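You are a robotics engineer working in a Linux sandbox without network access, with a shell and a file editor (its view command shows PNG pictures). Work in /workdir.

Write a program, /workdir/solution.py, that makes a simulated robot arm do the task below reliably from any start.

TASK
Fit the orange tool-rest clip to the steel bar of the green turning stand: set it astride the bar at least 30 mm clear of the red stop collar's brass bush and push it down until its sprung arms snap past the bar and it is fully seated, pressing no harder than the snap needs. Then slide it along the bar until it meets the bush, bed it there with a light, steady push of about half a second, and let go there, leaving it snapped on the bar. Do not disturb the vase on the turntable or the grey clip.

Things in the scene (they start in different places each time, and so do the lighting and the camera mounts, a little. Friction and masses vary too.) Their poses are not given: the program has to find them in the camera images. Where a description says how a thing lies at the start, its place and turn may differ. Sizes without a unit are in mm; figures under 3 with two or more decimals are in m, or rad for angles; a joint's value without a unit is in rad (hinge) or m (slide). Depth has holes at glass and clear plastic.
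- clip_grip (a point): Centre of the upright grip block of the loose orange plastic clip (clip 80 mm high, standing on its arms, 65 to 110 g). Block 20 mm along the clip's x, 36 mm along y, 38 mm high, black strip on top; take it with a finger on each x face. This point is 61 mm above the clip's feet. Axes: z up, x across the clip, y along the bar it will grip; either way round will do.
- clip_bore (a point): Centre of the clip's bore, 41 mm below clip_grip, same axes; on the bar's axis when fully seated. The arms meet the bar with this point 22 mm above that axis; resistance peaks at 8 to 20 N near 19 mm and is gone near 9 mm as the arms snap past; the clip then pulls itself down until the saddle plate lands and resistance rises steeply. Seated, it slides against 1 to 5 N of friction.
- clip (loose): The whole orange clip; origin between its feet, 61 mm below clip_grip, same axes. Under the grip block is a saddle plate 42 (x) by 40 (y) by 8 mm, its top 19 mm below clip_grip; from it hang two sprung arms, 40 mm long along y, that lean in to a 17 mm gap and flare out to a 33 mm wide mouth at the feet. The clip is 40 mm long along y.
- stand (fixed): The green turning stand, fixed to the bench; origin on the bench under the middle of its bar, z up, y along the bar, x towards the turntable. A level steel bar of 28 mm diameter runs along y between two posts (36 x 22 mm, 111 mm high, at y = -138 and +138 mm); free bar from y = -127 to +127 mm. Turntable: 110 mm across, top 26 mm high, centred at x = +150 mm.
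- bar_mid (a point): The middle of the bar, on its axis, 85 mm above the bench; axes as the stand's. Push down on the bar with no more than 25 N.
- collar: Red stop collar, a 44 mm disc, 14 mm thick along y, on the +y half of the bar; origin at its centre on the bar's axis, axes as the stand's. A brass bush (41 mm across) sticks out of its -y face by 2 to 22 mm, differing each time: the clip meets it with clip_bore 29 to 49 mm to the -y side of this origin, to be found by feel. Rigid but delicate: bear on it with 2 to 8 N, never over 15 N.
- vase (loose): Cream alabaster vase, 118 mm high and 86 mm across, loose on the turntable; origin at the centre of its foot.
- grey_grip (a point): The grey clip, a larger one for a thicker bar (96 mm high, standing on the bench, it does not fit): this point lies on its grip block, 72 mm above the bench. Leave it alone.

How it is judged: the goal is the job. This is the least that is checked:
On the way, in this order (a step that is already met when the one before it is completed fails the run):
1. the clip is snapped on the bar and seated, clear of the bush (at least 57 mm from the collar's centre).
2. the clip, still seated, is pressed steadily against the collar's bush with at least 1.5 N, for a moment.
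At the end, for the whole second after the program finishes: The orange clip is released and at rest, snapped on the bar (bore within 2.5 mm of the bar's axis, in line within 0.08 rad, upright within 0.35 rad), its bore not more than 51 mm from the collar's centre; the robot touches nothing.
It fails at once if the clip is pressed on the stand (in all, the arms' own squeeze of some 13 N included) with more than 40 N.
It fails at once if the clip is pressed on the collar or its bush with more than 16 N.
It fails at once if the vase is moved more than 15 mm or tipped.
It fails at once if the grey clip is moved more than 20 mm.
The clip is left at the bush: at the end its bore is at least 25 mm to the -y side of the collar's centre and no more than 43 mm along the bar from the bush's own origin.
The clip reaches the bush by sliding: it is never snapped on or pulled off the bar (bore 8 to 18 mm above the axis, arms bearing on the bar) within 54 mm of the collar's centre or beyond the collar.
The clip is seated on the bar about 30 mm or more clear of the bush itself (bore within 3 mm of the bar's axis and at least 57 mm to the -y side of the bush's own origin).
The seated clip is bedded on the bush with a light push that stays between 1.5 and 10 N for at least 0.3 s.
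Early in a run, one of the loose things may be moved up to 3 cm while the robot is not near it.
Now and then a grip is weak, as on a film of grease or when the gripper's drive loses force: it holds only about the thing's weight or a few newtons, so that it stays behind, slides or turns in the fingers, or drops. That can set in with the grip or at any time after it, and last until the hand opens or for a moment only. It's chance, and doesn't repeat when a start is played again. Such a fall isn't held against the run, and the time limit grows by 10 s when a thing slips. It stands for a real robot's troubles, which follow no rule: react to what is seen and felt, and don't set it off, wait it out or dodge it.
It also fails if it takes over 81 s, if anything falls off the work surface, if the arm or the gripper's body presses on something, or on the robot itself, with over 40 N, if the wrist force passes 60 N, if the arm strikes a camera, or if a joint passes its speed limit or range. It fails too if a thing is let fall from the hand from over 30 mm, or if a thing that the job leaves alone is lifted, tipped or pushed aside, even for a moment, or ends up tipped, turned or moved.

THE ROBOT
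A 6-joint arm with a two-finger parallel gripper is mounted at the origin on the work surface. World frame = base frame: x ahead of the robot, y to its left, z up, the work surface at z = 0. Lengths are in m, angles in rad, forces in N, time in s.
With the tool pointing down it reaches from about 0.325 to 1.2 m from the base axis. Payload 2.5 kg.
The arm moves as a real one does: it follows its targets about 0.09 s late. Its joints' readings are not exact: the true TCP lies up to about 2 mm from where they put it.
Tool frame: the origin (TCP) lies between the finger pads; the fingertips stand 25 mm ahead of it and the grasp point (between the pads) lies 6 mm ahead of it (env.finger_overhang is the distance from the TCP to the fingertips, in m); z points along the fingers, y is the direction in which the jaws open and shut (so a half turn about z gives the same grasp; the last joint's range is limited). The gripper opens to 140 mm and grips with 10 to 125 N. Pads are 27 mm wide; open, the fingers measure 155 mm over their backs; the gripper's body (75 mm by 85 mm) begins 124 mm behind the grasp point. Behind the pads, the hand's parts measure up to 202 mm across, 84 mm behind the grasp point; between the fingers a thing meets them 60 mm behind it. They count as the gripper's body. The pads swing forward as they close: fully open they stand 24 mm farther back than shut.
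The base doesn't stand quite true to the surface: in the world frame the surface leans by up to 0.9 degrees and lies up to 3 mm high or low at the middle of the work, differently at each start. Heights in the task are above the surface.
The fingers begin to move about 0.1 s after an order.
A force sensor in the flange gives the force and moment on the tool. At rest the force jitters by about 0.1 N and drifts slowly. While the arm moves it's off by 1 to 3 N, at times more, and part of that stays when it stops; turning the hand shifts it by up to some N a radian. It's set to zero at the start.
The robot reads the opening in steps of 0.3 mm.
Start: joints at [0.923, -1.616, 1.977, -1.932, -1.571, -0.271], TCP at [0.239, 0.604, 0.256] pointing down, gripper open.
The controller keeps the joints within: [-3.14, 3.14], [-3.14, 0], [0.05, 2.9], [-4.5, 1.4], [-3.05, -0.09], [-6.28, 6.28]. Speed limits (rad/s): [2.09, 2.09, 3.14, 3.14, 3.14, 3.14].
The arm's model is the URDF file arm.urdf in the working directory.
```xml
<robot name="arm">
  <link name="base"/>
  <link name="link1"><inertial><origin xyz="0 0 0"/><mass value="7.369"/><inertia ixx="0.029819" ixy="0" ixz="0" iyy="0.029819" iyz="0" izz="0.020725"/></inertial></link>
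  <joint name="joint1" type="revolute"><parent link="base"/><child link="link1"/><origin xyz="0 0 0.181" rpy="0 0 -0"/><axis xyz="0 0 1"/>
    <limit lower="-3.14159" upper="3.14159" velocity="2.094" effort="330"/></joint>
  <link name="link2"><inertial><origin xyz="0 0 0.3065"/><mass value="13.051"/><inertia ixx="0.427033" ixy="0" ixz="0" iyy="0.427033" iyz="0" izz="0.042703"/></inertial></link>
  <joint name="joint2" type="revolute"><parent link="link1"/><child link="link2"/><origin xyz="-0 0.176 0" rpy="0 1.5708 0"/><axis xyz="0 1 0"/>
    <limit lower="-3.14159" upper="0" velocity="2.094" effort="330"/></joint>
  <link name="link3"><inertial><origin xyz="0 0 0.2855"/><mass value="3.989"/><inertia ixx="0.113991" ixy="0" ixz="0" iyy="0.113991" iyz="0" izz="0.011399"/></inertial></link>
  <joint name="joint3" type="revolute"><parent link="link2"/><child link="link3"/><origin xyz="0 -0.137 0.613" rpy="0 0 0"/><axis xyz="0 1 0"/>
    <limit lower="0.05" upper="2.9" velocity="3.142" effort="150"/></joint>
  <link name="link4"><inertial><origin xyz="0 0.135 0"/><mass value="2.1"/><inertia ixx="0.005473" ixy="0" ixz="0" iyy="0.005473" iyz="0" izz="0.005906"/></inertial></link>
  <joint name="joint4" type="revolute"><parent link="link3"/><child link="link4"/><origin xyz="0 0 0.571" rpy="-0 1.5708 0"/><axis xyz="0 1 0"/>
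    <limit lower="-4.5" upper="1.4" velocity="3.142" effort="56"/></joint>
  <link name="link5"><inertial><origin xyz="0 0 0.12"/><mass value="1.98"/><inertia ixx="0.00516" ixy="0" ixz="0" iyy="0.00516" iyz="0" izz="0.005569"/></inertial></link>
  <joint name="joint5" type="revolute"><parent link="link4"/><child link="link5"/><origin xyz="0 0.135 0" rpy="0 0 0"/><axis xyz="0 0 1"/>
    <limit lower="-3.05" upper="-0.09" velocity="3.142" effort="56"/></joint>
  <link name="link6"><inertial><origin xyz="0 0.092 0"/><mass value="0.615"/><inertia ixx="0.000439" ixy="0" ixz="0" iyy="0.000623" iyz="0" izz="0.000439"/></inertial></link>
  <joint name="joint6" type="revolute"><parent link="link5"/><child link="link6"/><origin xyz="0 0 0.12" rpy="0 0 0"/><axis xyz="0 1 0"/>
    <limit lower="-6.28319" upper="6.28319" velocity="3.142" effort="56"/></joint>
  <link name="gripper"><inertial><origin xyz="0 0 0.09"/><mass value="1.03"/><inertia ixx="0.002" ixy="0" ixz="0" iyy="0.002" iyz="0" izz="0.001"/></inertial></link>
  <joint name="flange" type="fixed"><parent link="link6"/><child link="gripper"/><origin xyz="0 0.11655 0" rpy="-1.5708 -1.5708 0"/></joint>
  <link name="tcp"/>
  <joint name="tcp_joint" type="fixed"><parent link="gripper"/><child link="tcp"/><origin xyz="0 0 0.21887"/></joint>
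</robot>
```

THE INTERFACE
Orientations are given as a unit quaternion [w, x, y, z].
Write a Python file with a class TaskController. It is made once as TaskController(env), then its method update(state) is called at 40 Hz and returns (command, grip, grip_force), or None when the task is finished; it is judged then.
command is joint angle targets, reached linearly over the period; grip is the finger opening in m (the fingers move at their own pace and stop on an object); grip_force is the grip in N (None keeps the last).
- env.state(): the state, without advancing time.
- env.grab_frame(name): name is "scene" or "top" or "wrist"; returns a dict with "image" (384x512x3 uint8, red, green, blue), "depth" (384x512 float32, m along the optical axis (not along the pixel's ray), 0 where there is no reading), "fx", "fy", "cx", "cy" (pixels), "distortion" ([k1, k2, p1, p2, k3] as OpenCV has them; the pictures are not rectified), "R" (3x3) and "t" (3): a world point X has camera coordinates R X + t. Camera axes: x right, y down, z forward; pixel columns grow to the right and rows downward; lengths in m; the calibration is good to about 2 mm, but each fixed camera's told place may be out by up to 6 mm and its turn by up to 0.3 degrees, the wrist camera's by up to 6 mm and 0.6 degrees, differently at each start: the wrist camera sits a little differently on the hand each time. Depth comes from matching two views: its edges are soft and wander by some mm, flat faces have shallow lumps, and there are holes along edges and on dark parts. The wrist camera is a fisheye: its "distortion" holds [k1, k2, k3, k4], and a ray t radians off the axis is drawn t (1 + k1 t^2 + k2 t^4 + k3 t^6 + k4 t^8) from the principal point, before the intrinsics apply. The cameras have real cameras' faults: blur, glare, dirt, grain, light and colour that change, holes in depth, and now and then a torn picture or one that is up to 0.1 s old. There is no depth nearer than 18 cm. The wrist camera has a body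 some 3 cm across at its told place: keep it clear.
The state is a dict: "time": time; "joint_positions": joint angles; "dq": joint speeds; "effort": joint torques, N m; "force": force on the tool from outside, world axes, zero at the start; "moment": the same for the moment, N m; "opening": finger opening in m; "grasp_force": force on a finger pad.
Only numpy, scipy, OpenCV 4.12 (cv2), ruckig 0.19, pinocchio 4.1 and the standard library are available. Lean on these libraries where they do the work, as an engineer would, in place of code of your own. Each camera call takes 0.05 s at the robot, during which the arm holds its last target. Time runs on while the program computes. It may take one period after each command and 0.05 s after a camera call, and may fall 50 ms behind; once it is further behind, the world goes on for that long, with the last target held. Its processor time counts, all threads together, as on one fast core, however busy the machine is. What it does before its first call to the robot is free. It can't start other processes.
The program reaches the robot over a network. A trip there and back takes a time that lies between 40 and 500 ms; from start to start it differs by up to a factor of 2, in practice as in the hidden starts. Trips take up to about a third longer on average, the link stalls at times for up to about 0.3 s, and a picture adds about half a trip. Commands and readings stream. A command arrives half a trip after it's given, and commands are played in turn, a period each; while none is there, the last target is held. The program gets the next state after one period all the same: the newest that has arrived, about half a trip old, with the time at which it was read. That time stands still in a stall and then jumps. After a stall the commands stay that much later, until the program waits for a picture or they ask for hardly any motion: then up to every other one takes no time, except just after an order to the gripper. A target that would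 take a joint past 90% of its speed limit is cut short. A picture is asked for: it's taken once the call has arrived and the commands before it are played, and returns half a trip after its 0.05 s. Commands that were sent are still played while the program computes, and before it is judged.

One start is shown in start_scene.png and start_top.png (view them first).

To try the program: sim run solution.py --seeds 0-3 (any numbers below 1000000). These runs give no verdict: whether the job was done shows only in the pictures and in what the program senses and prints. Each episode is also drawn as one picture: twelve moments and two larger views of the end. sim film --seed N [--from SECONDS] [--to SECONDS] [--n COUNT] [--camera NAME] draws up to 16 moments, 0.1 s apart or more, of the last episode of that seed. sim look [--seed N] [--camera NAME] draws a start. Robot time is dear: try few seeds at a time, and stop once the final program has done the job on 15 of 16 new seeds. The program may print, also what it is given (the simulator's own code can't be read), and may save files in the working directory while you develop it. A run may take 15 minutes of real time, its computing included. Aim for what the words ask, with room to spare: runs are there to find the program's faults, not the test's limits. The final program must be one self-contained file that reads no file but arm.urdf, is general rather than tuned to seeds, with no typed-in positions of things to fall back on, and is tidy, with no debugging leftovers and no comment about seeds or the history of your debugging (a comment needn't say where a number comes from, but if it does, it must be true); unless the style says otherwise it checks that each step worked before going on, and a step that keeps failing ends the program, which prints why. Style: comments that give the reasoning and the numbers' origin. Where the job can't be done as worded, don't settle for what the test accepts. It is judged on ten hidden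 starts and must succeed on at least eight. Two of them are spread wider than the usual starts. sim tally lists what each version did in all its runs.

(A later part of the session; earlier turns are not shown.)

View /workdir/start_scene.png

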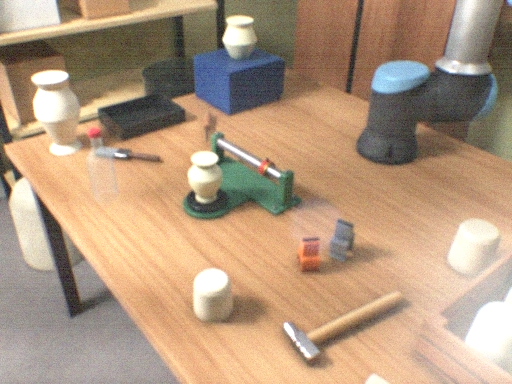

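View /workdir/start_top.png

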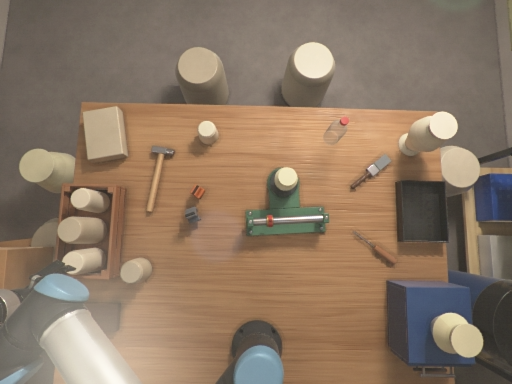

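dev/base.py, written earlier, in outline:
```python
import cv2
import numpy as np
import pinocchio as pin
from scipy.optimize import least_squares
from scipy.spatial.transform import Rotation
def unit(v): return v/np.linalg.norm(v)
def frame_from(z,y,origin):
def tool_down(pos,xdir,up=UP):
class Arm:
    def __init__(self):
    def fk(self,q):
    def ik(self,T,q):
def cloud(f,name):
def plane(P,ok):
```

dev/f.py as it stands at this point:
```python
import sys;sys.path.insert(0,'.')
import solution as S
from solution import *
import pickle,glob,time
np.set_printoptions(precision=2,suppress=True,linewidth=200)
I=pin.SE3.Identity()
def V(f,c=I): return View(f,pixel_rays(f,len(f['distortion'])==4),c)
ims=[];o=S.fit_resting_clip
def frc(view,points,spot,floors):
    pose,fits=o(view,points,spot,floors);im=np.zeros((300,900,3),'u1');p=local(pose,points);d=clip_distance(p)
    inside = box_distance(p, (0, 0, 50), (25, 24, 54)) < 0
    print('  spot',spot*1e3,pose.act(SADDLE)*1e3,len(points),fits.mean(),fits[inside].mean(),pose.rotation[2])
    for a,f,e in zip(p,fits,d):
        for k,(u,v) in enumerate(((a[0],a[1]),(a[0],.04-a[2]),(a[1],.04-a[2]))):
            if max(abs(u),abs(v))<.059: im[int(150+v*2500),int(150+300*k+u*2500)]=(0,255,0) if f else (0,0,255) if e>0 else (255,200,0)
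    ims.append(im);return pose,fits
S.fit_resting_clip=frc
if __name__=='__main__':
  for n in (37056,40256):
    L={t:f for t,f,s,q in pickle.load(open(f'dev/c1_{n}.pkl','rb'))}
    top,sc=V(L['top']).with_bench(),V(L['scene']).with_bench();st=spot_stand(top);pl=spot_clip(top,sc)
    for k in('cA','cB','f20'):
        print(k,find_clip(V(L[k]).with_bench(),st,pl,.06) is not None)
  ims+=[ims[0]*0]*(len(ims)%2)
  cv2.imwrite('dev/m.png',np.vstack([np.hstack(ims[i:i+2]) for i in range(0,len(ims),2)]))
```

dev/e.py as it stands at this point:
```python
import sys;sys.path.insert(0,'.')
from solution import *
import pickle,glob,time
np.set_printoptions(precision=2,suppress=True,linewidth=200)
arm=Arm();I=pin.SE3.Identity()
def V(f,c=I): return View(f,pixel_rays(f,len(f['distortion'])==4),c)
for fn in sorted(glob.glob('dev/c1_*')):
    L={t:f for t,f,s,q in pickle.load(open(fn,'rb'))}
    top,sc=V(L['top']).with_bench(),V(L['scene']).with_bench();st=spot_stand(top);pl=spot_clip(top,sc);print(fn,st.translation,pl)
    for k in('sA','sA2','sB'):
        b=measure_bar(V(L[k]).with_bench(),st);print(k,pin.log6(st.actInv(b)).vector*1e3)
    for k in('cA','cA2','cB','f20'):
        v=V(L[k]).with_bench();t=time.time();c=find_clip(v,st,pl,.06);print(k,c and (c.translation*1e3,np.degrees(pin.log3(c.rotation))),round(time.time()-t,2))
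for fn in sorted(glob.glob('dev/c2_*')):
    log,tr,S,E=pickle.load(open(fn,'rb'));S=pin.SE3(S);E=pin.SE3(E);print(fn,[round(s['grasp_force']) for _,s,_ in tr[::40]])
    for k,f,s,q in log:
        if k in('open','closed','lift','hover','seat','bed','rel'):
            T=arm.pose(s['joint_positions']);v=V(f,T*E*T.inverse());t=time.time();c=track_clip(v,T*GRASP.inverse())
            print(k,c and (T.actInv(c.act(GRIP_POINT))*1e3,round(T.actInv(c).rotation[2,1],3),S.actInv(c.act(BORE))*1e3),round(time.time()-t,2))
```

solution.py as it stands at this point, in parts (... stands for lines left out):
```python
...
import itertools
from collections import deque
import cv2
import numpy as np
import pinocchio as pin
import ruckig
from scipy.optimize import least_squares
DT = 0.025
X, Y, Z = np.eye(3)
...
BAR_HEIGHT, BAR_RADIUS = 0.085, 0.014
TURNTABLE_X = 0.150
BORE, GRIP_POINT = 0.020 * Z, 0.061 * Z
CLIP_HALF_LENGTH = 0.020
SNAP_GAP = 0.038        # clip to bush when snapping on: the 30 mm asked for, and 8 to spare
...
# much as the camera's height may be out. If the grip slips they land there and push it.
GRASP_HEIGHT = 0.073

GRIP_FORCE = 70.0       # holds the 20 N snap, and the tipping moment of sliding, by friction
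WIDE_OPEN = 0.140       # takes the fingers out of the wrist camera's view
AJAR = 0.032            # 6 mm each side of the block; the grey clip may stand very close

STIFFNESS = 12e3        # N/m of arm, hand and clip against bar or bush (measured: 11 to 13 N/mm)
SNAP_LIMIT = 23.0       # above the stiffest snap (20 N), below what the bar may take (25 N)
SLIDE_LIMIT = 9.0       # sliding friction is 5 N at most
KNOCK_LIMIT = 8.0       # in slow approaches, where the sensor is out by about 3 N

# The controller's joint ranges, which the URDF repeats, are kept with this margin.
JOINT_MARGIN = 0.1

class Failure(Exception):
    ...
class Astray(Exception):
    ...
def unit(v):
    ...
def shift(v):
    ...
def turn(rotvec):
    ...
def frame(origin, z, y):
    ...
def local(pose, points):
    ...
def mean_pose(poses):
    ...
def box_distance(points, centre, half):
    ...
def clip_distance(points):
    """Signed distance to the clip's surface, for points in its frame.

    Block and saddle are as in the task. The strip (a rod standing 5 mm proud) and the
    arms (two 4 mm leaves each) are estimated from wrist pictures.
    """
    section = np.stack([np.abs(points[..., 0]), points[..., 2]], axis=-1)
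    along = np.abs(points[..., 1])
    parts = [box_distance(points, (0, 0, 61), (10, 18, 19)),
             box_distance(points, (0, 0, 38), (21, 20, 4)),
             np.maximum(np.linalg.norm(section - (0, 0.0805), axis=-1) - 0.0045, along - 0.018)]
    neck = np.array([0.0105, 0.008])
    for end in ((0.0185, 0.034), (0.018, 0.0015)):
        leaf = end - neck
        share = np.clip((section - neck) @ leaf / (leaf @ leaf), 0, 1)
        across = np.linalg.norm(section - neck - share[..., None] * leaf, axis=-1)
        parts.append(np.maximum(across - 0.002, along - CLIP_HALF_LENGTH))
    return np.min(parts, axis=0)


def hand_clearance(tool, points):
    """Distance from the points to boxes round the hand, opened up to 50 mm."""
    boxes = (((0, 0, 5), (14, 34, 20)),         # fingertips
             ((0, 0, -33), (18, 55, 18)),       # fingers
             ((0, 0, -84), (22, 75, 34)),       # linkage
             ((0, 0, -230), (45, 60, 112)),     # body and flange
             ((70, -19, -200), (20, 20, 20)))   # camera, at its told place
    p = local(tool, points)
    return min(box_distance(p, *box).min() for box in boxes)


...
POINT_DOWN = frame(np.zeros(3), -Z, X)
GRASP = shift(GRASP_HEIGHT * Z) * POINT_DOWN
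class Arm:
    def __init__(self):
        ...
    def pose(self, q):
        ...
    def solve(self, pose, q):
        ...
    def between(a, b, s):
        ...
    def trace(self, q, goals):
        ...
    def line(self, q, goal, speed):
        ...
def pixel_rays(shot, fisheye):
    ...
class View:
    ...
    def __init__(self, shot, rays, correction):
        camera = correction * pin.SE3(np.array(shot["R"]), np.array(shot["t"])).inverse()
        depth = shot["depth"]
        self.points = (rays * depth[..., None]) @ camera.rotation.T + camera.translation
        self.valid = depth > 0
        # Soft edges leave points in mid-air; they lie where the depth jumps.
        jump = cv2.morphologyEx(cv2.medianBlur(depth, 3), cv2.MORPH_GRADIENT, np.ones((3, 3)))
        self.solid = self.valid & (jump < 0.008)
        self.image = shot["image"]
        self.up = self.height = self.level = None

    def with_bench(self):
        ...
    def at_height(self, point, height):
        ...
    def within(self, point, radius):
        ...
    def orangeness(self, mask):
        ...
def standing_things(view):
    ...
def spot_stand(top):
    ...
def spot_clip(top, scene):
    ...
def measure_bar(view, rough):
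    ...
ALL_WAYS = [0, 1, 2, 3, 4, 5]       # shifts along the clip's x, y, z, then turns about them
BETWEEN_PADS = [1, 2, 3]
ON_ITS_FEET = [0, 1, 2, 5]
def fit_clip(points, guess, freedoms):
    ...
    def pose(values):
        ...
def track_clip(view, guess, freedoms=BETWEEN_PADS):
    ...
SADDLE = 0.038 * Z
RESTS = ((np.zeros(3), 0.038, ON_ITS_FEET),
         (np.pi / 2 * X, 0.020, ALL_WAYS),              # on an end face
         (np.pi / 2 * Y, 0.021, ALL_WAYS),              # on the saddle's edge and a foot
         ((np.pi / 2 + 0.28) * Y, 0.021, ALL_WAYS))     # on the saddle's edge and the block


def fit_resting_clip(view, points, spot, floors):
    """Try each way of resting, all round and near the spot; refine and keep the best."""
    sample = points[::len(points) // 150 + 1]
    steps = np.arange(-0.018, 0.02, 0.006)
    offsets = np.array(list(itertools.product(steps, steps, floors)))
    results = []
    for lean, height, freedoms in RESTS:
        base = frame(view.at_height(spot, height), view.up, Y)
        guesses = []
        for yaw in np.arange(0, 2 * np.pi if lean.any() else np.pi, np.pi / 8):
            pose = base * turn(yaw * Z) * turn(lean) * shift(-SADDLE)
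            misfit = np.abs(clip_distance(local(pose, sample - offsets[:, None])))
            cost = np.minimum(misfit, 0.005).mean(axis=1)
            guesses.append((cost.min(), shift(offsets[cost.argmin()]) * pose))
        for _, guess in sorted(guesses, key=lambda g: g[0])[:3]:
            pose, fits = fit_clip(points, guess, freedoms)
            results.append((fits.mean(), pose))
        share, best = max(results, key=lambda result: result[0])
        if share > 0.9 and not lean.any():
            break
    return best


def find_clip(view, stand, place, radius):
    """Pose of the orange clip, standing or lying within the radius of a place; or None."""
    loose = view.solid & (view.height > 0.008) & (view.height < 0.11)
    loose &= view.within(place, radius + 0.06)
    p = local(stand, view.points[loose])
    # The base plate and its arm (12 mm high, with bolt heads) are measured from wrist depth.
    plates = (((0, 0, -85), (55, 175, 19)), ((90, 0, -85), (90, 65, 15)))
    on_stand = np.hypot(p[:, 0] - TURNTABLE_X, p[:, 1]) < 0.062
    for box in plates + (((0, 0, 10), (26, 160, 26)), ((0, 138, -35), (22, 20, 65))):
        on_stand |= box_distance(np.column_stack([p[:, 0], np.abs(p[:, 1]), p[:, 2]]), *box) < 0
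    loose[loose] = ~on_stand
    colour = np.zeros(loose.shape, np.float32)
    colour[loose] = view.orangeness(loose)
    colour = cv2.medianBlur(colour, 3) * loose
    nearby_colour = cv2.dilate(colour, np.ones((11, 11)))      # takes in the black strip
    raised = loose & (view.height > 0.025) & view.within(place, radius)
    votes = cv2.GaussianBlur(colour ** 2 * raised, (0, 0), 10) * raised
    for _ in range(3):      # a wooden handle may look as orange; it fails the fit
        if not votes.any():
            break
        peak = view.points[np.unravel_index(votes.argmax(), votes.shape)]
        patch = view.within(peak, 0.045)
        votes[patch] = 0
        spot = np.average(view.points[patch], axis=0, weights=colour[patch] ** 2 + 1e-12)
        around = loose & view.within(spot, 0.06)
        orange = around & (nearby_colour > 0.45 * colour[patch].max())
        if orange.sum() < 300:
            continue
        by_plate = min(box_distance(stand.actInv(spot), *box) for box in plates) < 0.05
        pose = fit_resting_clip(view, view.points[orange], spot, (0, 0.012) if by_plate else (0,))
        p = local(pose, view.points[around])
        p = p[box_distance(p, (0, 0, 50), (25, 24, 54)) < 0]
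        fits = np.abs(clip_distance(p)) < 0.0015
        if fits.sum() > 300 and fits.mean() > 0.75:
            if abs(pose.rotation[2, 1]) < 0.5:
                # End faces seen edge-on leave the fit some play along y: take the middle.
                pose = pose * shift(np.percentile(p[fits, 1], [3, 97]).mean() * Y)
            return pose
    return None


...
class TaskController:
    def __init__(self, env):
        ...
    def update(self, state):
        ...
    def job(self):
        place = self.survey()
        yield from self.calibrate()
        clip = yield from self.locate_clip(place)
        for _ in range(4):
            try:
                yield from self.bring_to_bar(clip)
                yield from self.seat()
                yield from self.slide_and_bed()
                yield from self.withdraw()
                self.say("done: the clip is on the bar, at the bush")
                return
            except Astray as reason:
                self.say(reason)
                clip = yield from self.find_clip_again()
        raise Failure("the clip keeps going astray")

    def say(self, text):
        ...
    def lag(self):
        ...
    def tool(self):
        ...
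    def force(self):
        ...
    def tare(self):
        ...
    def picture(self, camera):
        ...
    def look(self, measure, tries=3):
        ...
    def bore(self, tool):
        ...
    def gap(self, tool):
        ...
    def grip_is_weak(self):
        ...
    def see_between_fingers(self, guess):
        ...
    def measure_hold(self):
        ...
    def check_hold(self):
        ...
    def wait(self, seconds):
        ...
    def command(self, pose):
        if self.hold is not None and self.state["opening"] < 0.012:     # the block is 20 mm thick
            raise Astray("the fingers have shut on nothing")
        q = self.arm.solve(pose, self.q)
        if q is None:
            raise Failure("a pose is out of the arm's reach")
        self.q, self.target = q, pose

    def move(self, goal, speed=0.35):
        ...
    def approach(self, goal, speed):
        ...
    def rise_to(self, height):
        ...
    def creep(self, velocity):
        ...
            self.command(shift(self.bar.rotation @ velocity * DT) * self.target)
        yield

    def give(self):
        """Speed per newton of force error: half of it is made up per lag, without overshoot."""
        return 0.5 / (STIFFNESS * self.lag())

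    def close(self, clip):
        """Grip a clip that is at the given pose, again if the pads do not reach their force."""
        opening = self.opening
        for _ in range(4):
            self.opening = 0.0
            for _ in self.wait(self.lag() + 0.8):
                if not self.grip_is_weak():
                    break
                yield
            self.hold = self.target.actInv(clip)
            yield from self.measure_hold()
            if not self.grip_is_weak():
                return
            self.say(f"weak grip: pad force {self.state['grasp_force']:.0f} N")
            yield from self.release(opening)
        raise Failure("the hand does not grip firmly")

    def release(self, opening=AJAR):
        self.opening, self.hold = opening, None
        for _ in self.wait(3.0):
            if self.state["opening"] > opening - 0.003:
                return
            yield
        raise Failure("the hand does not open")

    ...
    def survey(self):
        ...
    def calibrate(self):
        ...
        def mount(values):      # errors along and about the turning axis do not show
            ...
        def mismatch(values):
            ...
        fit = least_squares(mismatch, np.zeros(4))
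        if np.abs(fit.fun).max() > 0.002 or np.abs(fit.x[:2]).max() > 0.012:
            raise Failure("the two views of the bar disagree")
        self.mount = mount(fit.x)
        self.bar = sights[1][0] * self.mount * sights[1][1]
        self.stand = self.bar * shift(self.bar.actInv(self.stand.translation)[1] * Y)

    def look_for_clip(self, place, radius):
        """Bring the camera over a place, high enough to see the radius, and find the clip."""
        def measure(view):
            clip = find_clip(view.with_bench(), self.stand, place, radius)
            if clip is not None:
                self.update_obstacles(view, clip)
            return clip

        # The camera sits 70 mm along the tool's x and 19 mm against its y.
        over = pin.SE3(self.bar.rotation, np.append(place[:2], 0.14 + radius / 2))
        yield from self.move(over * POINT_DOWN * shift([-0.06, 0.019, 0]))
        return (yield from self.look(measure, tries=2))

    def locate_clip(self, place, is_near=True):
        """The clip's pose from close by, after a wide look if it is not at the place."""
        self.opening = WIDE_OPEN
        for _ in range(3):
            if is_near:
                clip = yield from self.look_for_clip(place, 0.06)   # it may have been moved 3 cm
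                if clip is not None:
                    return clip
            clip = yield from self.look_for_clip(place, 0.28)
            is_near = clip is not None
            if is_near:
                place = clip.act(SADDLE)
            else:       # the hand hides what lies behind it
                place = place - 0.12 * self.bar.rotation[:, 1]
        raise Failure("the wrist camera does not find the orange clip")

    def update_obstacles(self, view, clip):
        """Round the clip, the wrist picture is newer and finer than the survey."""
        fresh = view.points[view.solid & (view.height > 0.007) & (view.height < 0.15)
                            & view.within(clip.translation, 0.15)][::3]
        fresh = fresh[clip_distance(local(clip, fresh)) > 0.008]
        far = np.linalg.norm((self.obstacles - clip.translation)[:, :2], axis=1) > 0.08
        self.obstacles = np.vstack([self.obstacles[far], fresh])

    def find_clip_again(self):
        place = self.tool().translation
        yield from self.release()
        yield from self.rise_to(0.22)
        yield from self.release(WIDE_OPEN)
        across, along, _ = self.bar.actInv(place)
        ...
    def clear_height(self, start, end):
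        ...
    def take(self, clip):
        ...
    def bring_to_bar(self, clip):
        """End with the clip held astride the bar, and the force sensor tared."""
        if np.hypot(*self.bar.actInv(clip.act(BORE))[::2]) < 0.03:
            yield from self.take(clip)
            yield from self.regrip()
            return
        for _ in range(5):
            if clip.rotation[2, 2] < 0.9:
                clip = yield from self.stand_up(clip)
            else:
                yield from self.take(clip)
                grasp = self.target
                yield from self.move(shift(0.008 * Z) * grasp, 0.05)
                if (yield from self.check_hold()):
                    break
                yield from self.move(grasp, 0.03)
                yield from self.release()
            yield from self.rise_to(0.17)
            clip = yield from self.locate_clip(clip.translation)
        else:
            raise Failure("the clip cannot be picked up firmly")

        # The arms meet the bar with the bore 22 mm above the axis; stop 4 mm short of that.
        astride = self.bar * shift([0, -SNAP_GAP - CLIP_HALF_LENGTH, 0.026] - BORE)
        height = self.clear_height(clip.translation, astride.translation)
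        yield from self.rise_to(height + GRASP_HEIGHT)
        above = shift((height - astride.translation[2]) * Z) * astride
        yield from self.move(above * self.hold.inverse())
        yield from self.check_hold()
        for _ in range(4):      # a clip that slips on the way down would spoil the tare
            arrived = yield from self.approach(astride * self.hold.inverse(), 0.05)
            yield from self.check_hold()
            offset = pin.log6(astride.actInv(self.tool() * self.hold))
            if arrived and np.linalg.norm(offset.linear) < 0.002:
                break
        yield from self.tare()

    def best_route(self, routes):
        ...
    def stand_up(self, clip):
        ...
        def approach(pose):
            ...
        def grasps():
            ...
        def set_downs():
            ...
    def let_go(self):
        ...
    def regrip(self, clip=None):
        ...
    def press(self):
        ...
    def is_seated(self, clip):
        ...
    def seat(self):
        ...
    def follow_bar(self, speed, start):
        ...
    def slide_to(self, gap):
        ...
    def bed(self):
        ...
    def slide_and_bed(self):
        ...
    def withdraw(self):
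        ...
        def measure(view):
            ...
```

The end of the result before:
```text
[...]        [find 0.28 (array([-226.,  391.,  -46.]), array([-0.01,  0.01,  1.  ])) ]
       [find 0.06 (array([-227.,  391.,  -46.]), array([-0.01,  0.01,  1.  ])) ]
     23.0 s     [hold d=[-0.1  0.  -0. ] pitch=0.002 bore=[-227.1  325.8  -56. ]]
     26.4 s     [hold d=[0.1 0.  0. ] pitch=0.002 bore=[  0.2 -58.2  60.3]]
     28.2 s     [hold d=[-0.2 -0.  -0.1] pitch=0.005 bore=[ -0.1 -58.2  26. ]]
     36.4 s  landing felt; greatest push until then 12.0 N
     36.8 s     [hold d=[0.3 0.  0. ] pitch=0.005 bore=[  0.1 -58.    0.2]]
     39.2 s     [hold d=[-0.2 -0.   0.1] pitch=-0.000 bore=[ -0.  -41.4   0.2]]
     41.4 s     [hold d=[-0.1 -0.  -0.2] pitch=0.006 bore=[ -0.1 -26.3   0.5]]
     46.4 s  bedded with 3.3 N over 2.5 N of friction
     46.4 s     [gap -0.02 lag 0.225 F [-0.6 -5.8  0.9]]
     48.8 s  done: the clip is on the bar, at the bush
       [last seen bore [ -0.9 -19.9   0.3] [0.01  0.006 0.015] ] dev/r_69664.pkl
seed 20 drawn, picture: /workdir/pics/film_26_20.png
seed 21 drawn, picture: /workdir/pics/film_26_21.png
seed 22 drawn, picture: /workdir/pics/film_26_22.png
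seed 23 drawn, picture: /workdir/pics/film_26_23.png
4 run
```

```bash
cd /workdir; cat > dev/v.py <<'E'
import sys;sys.path.insert(0,'dev')
from base import *
import pickle
R=[]
for n in sys.argv[1:]:
    D=pickle.load(open(f'dev/r_{n}.pkl','rb'));sh=D['shots'][-3:]
    f=sh[1][1];P=cloud(f,'wrist');z=cv2.applyColorMap(np.clip((P[...,2]+.01)/.13*255,0,255).astype('u1'),cv2.COLORMAP_TURBO);z[f['depth']==0]=0
    R.append(np.hstack([s[1]['image'][...,::-1] for s in sh]+[z]))
cv2.imwrite('dev/m.png',np.vstack(R))
E
python3 dev/v.py 21320 59616; grep -n "def best_route" -A85 solution.py
```

View /workdir/dev/m.png

```text
774:    def best_route(self, routes):
775-        """Of lists of tool poses, the first within reach with 15 mm of room all along;
776-        failing that the roomiest, as long as it touches nothing."""
777-        best, most = None, 0.001
778-        near = self.obstacles[np.linalg.norm(self.obstacles - self.target.translation, axis=1) < 0.5]
779-        near = np.unique(np.round(near / 0.004), axis=0) * 0.004
780-        for route in routes:
781-            room = min(hand_clearance(pose, near) for pose in route)
782-            if room > most and self.arm.trace(self.q, route) is not None:
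783-                best, most = route, room
784-                if room > 0.015:
785-                    break
786-        if best is None:
787-            raise Failure("there is no room for the hand to stand the fallen clip up")
788-        return best
789-
790-    def stand_up(self, clip):
791-        """Take a lying clip by its block with the hand leaning one way, and put it on its
792-        feet with the hand leaning the other. Returns where it then stands."""
793-        up = self.bar.rotation[:, 2]
794-        jaws = min(clip.rotation.T[:2], key=lambda axis: abs(axis @ up))
795-        head = unit(np.cross(jaws, up))
796-        head *= np.sign(head @ clip.rotation[:, 2])
797-        opening = 0.048 if abs(jaws @ clip.rotation[:, 1]) > 0.5 else AJAR
798-        bench = self.bar.translation @ up - BAR_HEIGHT
799-        pointing_down = self.target.rotation
800-
801-        def approach(pose):
802-            back = pose * shift(-0.05 * Z)
803-            return [shift((0.23 - back.translation[2]) * Z) * back, back, pose]
804-
805-        def grasps():
806-            for lean, side in itertools.product((0.8, 0.6, 1.0, 0.45), (1, -1)):
807-                fingers = -np.cos(lean) * unit(up - jaws * (up @ jaws)) - np.sin(lean) * head
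808-                across = side * jaws * np.sign(jaws @ pointing_down[:, 1])
809-                # Fingertips 7 mm past the block's centre, and their corners off the bench.
810-                pose = frame(clip.act(GRIP_POINT), fingers, across) * shift(-0.018 * Z)
811-                corner = pose.act(0.025 * Z) @ up - 0.0135 * np.sin(lean) - bench
812-                yield approach(shift(max(0.006 - corner, 0) * up) * pose)
813-
814-        def set_downs():
815-            steps = np.arange(-0.2, 0.21, 0.04)
816-            spots = [clip.translation + (x, y, 0) for x in steps for y in steps]
817-            spots.sort(key=lambda spot: np.linalg.norm(spot - clip.translation))
818-            upright = pin.Quaternion.FromTwoVectors(clip.rotation[:, 2], up).matrix() @ clip.rotation
819-            for spot in spots:
820-                nearest = np.linalg.norm((self.obstacles - spot)[:, :2], axis=1).min()
821-                if nearest > 0.07 and np.hypot(*spot[:2]) > 0.4:
822-                    for yaw in (0, 0.8, -0.8, 1.6, -1.6):
823-                        standing = pin.SE3(pin.exp3(yaw * up) @ upright,
824-                                           spot + (bench + 0.007 - spot @ up) * up)
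825-                        yield approach(standing * self.hold.inverse())
826-
827-        self.say("standing the fallen clip up")
828-        yield from self.rise_to(0.23)
829-        high, back, grasp = self.best_route(grasps())
830-        self.opening = opening
831-        yield from self.move(high)
832-        yield from self.move(back)
833-        if not (yield from self.approach(grasp, 0.06)):
834-            raise Astray("the fingers met something on the way to the clip")
835-        yield from self.close(clip)
836-        yield from self.move(shift(0.01 * Z) * back, 0.15)
837-        yield from self.move(high)
838-        high, back, hover = self.best_route(set_downs())
839-        yield from self.move(high)
840-        yield from self.move(hover, 0.25)
841-        yield from self.tare()
842-        while self.force()[2] < 2.0:
843-            if (hover.translation - self.target.translation) @ up > 0.016:
844-                break
845-            yield from self.creep(-0.001 / self.lag() * Z)      # overshoots by 1 mm: 12 N
846-        standing = self.target * self.hold
847-        yield from self.move(shift(0.0008 * up) * self.target, 0.02)
848-        yield from self.release(opening + 0.008)
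849-        yield from self.move(back, 0.15)
850-        yield from self.move(high)
851-        yield from self.move(pin.SE3(pointing_down, high.translation))
852-        return standing
853-
854-    # ------------------------------------------------------------ on the bar
855-
856-    def let_go(self):
857-        """Open the fingers and return where the clip then is."""
858-        guess = self.hold
859-        yield from self.release()
```

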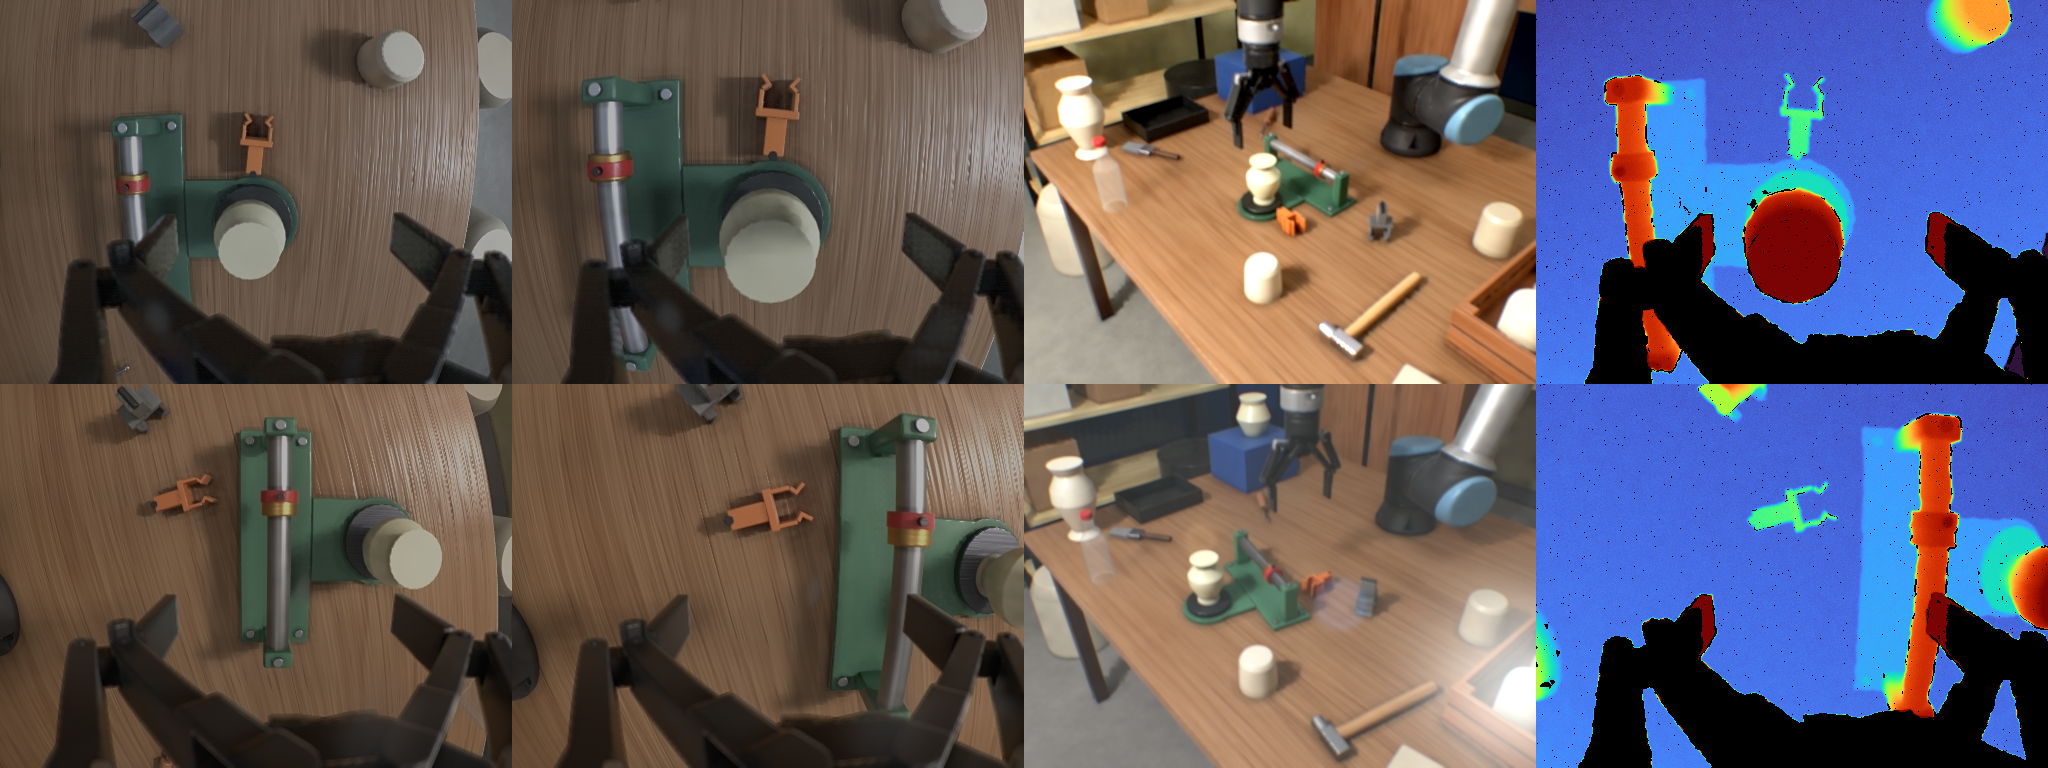

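```bash
cd /workdir; wc -l solution.py; grep -o "def [a-z_]*" solution.py | sort | uniq -d; python3 - <<'E'
s=open('solution.py').read()
def rep(a,b):
    global s
    assert s.count(a)==1,a
    s=s.replace(a,b)
def block(start,end,new):
    global s
    a=s.index(start);b=s.index(end,a) if end else len(s);s=s[:a]+new+s[b:]
rep('two 4 mm leaves each','three 4 mm leaves each')
block('    neck = np.array','        parts.append(np.maximum(across','''    bends = np.array([(16.5, 34), (16, 16), (10.5, 9), (18, 1.5)]) * 1e-3
    for start, leaf in zip(bends, np.diff(bends, axis=0)):
        share = np.clip((section - start) @ leaf / (leaf @ leaf), 0, 1)
        across = np.linalg.norm(section - start - share[..., None] * leaf, axis=-1)
''')
block('    boxes = (((0, 0, 5)','    p = local(tool','''    half = 1e3 * opening / 2
    boxes = (((0, 0, 5), (14, half + 8, 20)),       # fingertips
             ((0, 0, -33), (18, half + 30, 18)),    # fingers
             ((0, 0, -84), (22, 75, 34)),           # linkage
             ((0, 0, -200), (45, 60, 82)),          # body and flange
             ((0, 0, -335), (60, 180, 60)),         # the arm's wrist, on either side
             ((70, -19, -200), (20, 20, 20)))       # camera, at its told place
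''')
rep('def hand_clearance(tool, points):','def hand_clearance(tool, opening, points):')
rep('''        self.image = shot["image"]
''','''        self.image, self.eye = shot["image"], camera.translation
''')
block('def fit_resting_clip','def find_clip','''def fit_resting_clip(view, points, spot, floors):
    """Try each way of resting, all round and near the spot; refine and keep the best.

    A pose scores for each pixel that lies on it, and loses for each that looks through it:
    otherwise one flat face of the clip could pass for another.
    """
    seen = view.points[view.solid & view.within(spot, 0.08)][::5]
    sight = unit(view.eye - spot)
    air = seen + np.array([0.01, 0.02, 0.03])[:, None, None] * sight
    sample = points[::len(points) // 100 + 1]
    steps = np.arange(-0.018, 0.02, 0.006)
    offsets = np.array(list(itertools.product(steps, steps, floors)))
    is_tall = np.percentile(points @ view.up - view.level, 95) > 0.07
    results = []
    for lean, height, freedoms in RESTS[:1] if is_tall else RESTS[1:]:
        base = frame(view.at_height(spot, height), view.up, Y)
        guesses = []
        for yaw in np.arange(0, np.pi if is_tall else 2 * np.pi, np.pi / 8):
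            pose = base * turn(yaw * Z) * turn(lean) * shift(-SADDLE)
            misfit = np.abs(clip_distance(local(pose, sample - offsets[:, None])))
            cost = np.minimum(misfit, 0.005).mean(axis=1)
            guesses.append((cost.min(), shift(offsets[cost.argmin()]) * pose))
        for _, guess in sorted(guesses, key=lambda g: g[0])[:4 if is_tall else 2]:
            pose, fits = fit_clip(points, guess, freedoms)
            pierced = (clip_distance(local(pose, air)) < -0.001).any(axis=0)
            results.append((fits.sum() - 5 * pierced.sum(), pose))      # air is of every 5th pixel
    return max(results, key=lambda result: result[0])[1]


''')
rep('loose = view.solid & (view.height > 0.008)','loose = (view.height > 0.008)')
rep('''        p = local(pose, view.points[around])
''','''        p = local(pose, view.points[around & view.solid])
''')
rep('''        if fits.sum() > 300 and''','''        if fits.sum() > 200 and''')
rep("on_stand = np.hypot(p[:, 0] - TURNTABLE_X, p[:, 1]) < 0.062","on_stand = np.hypot(p[:, 0] - TURNTABLE_X, p[:, 1]) < 0.060")
block('    def close(self','    def release','''    def grip(self):
        """Shut the fingers on the clip, and again if the pads do not keep their force."""
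        opening = self.opening
        for _ in range(4):
            self.opening = 0.0
            for _ in self.wait(self.lag() + 0.8):
                if not self.grip_is_weak():
                    break
                yield
            yield from self.wait(0.2)       # the clip squares itself between the pads
            if self.state["opening"] < EMPTY:
                raise Astray("the fingers have shut on nothing")
            if not self.grip_is_weak():
                return
            self.say(f"weak grip: pad force {self.state['grasp_force']:.0f} N")
            yield from self.release(opening)
        raise Failure("the hand does not grip firmly")

    def close(self, clip):
        """Grip an upright clip that is at the given pose, and measure how it is held."""
        for _ in range(3):
            yield from self.grip()
            self.hold = self.target.actInv(clip)
            yield from self.measure_hold()
            if not self.grip_is_weak():
                return
            self.say(f"the grip has faded to {self.state['grasp_force']:.0f} N")
            yield from self.release()
        raise Failure("the grip keeps fading")

''')
rep('''            yield from self.wait(0.2)       # the clip squares itself between the pads
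''','')
rep("do not keep their force","do not reach their force")
rep('''self.state["opening"] < 0.012:     # the block is 20 mm thick''','''self.state["opening"] < EMPTY:''')
rep('''
STIFFNESS =''','''EMPTY = 0.012           # on the 20 mm block the opening never reads less than 17 mm

STIFFNESS =''')
block('    def best_route','    # ------------------------------------------------------------ on the bar','''    def carry(self, goal, hanging):
        """Lift, cross over everything on the way, and come down at the goal."""
        height = self.clear_height(self.target.translation, goal.translation) + hanging
        yield from self.rise_to(height)
        yield from self.move(shift((self.target.translation - goal.translation)[2] * Z) * goal)
        yield from self.move(goal, 0.25)

    def plan_standing_up(self, clip, jaws, opening):
        """Tool poses that take the lying clip from above, lay it down where there is room,
        take it again leaning towards its head, and stand it up leaning the other way; and
        the place where it then stands. jaws is the clip's level axis, in its own frame."""
        up = self.bar.rotation[:, 2]
        bench = self.bar.translation @ up - BAR_HEIGHT
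        obstacles = np.unique(np.round(self.obstacles / 0.005), axis=0) * 0.005
        obstacles = obstacles[np.linalg.norm(obstacles - clip.translation, axis=1) < 0.6]
        corners = np.array([(sx * x, sy * 20, z) for x, z in ((20, 0), (21, 42), (10, 80))
                            for sx in (1, -1) for sy in (1, -1)]) * 1e-3

        def heading(pose):
            return np.arctan2(pose.rotation[1, 2], pose.rotation[0, 2])

        def grasp(pose, side, lean):
            # Fingertips 8 mm past the block's middle, their corners off the saddle and the bench.
            axis = side * pose.rotation @ jaws
            head = unit(np.cross(axis, up))
            head *= np.sign(head @ pose.rotation[:, 2])
            fingers = -np.cos(lean) * unit(up - axis * (up @ axis)) - np.sin(lean) * head
            tool = frame(pose.act(GRIP_POINT + 0.002 * Z), fingers, axis) * shift(-0.017 * Z)
            corner = tool.act(0.025 * Z) @ up - 0.0135 * np.sin(lean) - bench
            return shift(max(0.007 - corner, 0) * up) * tool

        def over_bench(rotation, spot, height):
            lowest = (corners @ rotation.T @ up).min()
            return pin.SE3(rotation, spot + (bench + height - lowest - spot @ up) * up)

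        sides = [side for side in (1, -1)
                 if hand_clearance(grasp(clip, side, 0), opening, obstacles) > -0.003]
        sides.sort(key=lambda side: -side * (clip.rotation @ jaws) @ self.target.rotation[:, 1])
        steps = np.arange(-0.28, 0.29, 0.04)
        spots = sorted((clip.translation + (x, y, 0) for x in steps for y in steps),
                       key=lambda spot: np.linalg.norm(spot - clip.translation))
        lean = np.arccos(clip.rotation[:, 2] @ up) / 2
        for spot, side in itertools.product(spots, sides):
            if (not 0.42 < np.hypot(*spot[:2]) < 0.8
                    or np.linalg.norm((obstacles - spot)[:, :2], axis=1).min() < 0.08):
                continue
            # Leaning across the arm's plane, not in it, keeps the wrist's links high.
            yaw = (np.arctan2(spot[1], spot[0]) - heading(clip)) % np.pi - np.pi / 2
            for yaw in (yaw, yaw - np.copysign(np.pi, yaw)):
                lying = over_bench(pin.exp3(yaw * up) @ clip.rotation, spot, 0.002)
                righting = pin.Quaternion.FromTwoVectors(lying.rotation[:, 2], up).matrix()
                standing = over_bench(righting @ lying.rotation, spot, 0.007)
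                first, second = grasp(clip, side, 0), grasp(shift(-0.002 * up) * lying, side, lean)
                route = [first, lying * clip.actInv(first), second, standing * lying.actInv(second)]
                if (all(hand_clearance(pose, opening, obstacles) > 0.02 for pose in route[1:])
                        and self.arm.trace(self.q, route) is not None):
                    return route, spot
        raise Failure("there is no room for the hand to stand the fallen clip up")

    def stand_up(self, clip):
        """Put a lying clip back on its feet, and return the place."""
        self.say("standing the fallen clip up")
        on_end_face = abs(clip.rotation[2, 1]) > abs(clip.rotation[2, 0])
        jaws, opening = (X, AJAR + 0.004) if on_end_face else (Y, AJAR + 0.020)
        (take, lay, retake, hover), place = self.plan_standing_up(clip, jaws, opening)
        self.opening = opening
        yield from self.move(shift((0.19 - take.translation[2]) * Z) * take)
        if not (yield from self.approach(take, 0.1)):
            raise Astray("the fingers met something on the way to the clip")
        yield from self.grip()
        yield from self.carry(lay, hanging=0.04)
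        yield from self.release(opening)
        yield from self.move(retake)
        yield from self.grip()
        yield from self.carry(hover, hanging=0.08)
        yield from self.tare()
        while self.force()[2] < 1.5 and (hover.translation - self.target.translation)[2] < 0.016:
            yield from self.creep(-0.001 / self.lag() * Z)      # overshoots by 1 mm: 12 N
        yield from self.move(shift(0.0008 * Z) * self.target)
        yield from self.release(opening + 0.008)
        yield from self.move(shift(0.04 * Z) * self.target * shift(-0.04 * Z), 0.2)
        return place

''')
rep('''                clip = yield from self.stand_up(clip)
            else:
''','''                place = yield from self.stand_up(clip)
            else:
                place = clip.translation
''')
rep('self.locate_clip(clip.translation)','self.locate_clip(place)')
open('solution.py','w').write(s)
E
cat > dev/h.py <<'E'
import sys;sys.path.insert(0,'.');sys.path.insert(0,'dev')
from f import *
arm=Arm()
for n in sys.argv[1:]:
    D=pickle.load(open(f'dev/r_{n}.pkl','rb'));st=pin.SE3(D['stand']);E=pin.SE3(D['mount'])
    for c,f,s,ph in D['shots']:
        if ph=='look_for_clip' and c=='wrist':
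            T=arm.pose(s['joint_positions']);v=V(f,T*E*T.inverse()).with_bench();r=(T.translation[2]-.14)*2;t=time.time()
            c=find_clip(v,st,T.act(np.array([.06,-.019,0])),r);print(n,round(r,2),c is not None,round(time.time()-t,2))
ims+=[ims[0]*0]*(len(ims)%2)
cv2.imwrite('dev/m.png',np.vstack([np.hstack(ims[i:i+2]) for i in range(0,min(len(ims),12),2)]))
E
python3 dev/h.py 21320 59616 37056 46768 19720 47280 89280 31665 40256;  python3 dev/e.py | grep -E '^(c[AB]|f20)'
```

View /workdir/dev/m.png

```text
1003 solution.py
def __init__
def approach
def measure
def pose
cA (array([565.4 , 257.26,   0.45]), array([  1.1 ,  -0.05, 148.34])) 0.22
cA2 (array([565.63, 257.16,   0.37]), array([  1.11,  -0.05, 148.65])) 0.23
cB (array([573.57, 258.13,   0.52]), array([  0.35,  -0.  , 147.78])) 0.22
f20 (array([565.51, 257.03,   0.48]), array([  1.09,  -0.04, 148.26])) 0.2
cA (array([478.82, 195.55,  -5.78]), array([ -1.22,   0.06, 101.41])) 0.25
cA2 (array([479.02, 195.66,  -5.84]), array([ -1.22,   0.06, 101.26])) 0.16
cB (array([475.08, 207.03,  -5.54]), array([ -0.1 ,   0.18, 101.18])) 0.16
f20 (array([479.38, 195.03,  -5.91]), array([ -1.22,   0.06, 101.05])) 0.17
cA (array([486.26, 104.44,   2.35]), array([ 0.08,  0.91, 66.05])) 0.16
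cA2 (array([486.42, 104.25,   2.39]), array([ 0.09,  0.9 , 66.35])) 0.2
cB (array([494.67, 111.08,   2.24]), array([ 0.31,  0.57, 67.81])) 0.19
f20 (array([481.39, 105.87,   2.51]), array([ 0.08,  0.91, 65.23])) 0.22
cA (array([646.82, 150.65,   6.68]), array([  0.72,  -0.49, 166.61])) 0.18
cA2 (array([646.68, 150.61,   6.76]), array([  0.34,   0.49, -14.21])) 0.2
cB (array([647.12, 153.67,   6.66]), array([  0.25,  -0.48, -11.45])) 0.3
f20 (array([645.46, 151.34,   6.9 ]), array([  0.71,  -0.5 , 165.76])) 0.27
cA (array([456.27, 233.82,   2.99]), array([  0.57,   0.34, 137.02])) 0.17
cA2 (array([456.52, 234.17,   2.83]), array([  0.57,   0.34, 137.  ])) 0.18
cB (array([450.7 , 229.01,   2.94]), array([  0.26,   1.28, 136.1 ])) 0.17
f20 (array([457.  , 234.33,   3.26]), array([  0.57,   0.33, 138.23])) 0.17
Traceback (most recent call last):
  File "/workdir/dev/h.py", line 9, in <module>
    c=find_clip(v,st,T.act(np.array([.06,-.019,0])),r);print(n,round(r,2),c is not None,round(time.time()-t,2))
  File "/workdir/solution.py", line 410, in find_clip
    pose = fit_resting_clip(view, view.points[orange], spot, (0, 0.012) if by_plate else (0,))
  File "/workdir/dev/f.py", line 10, in frc
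    pose,fits=o(view,points,spot,floors);im=np.zeros((300,900,3),'u1');p=local(pose,points);d=clip_distance(p)
    ^^^^^^^^^
TypeError: cannot unpack non-iterable SE3 object
```

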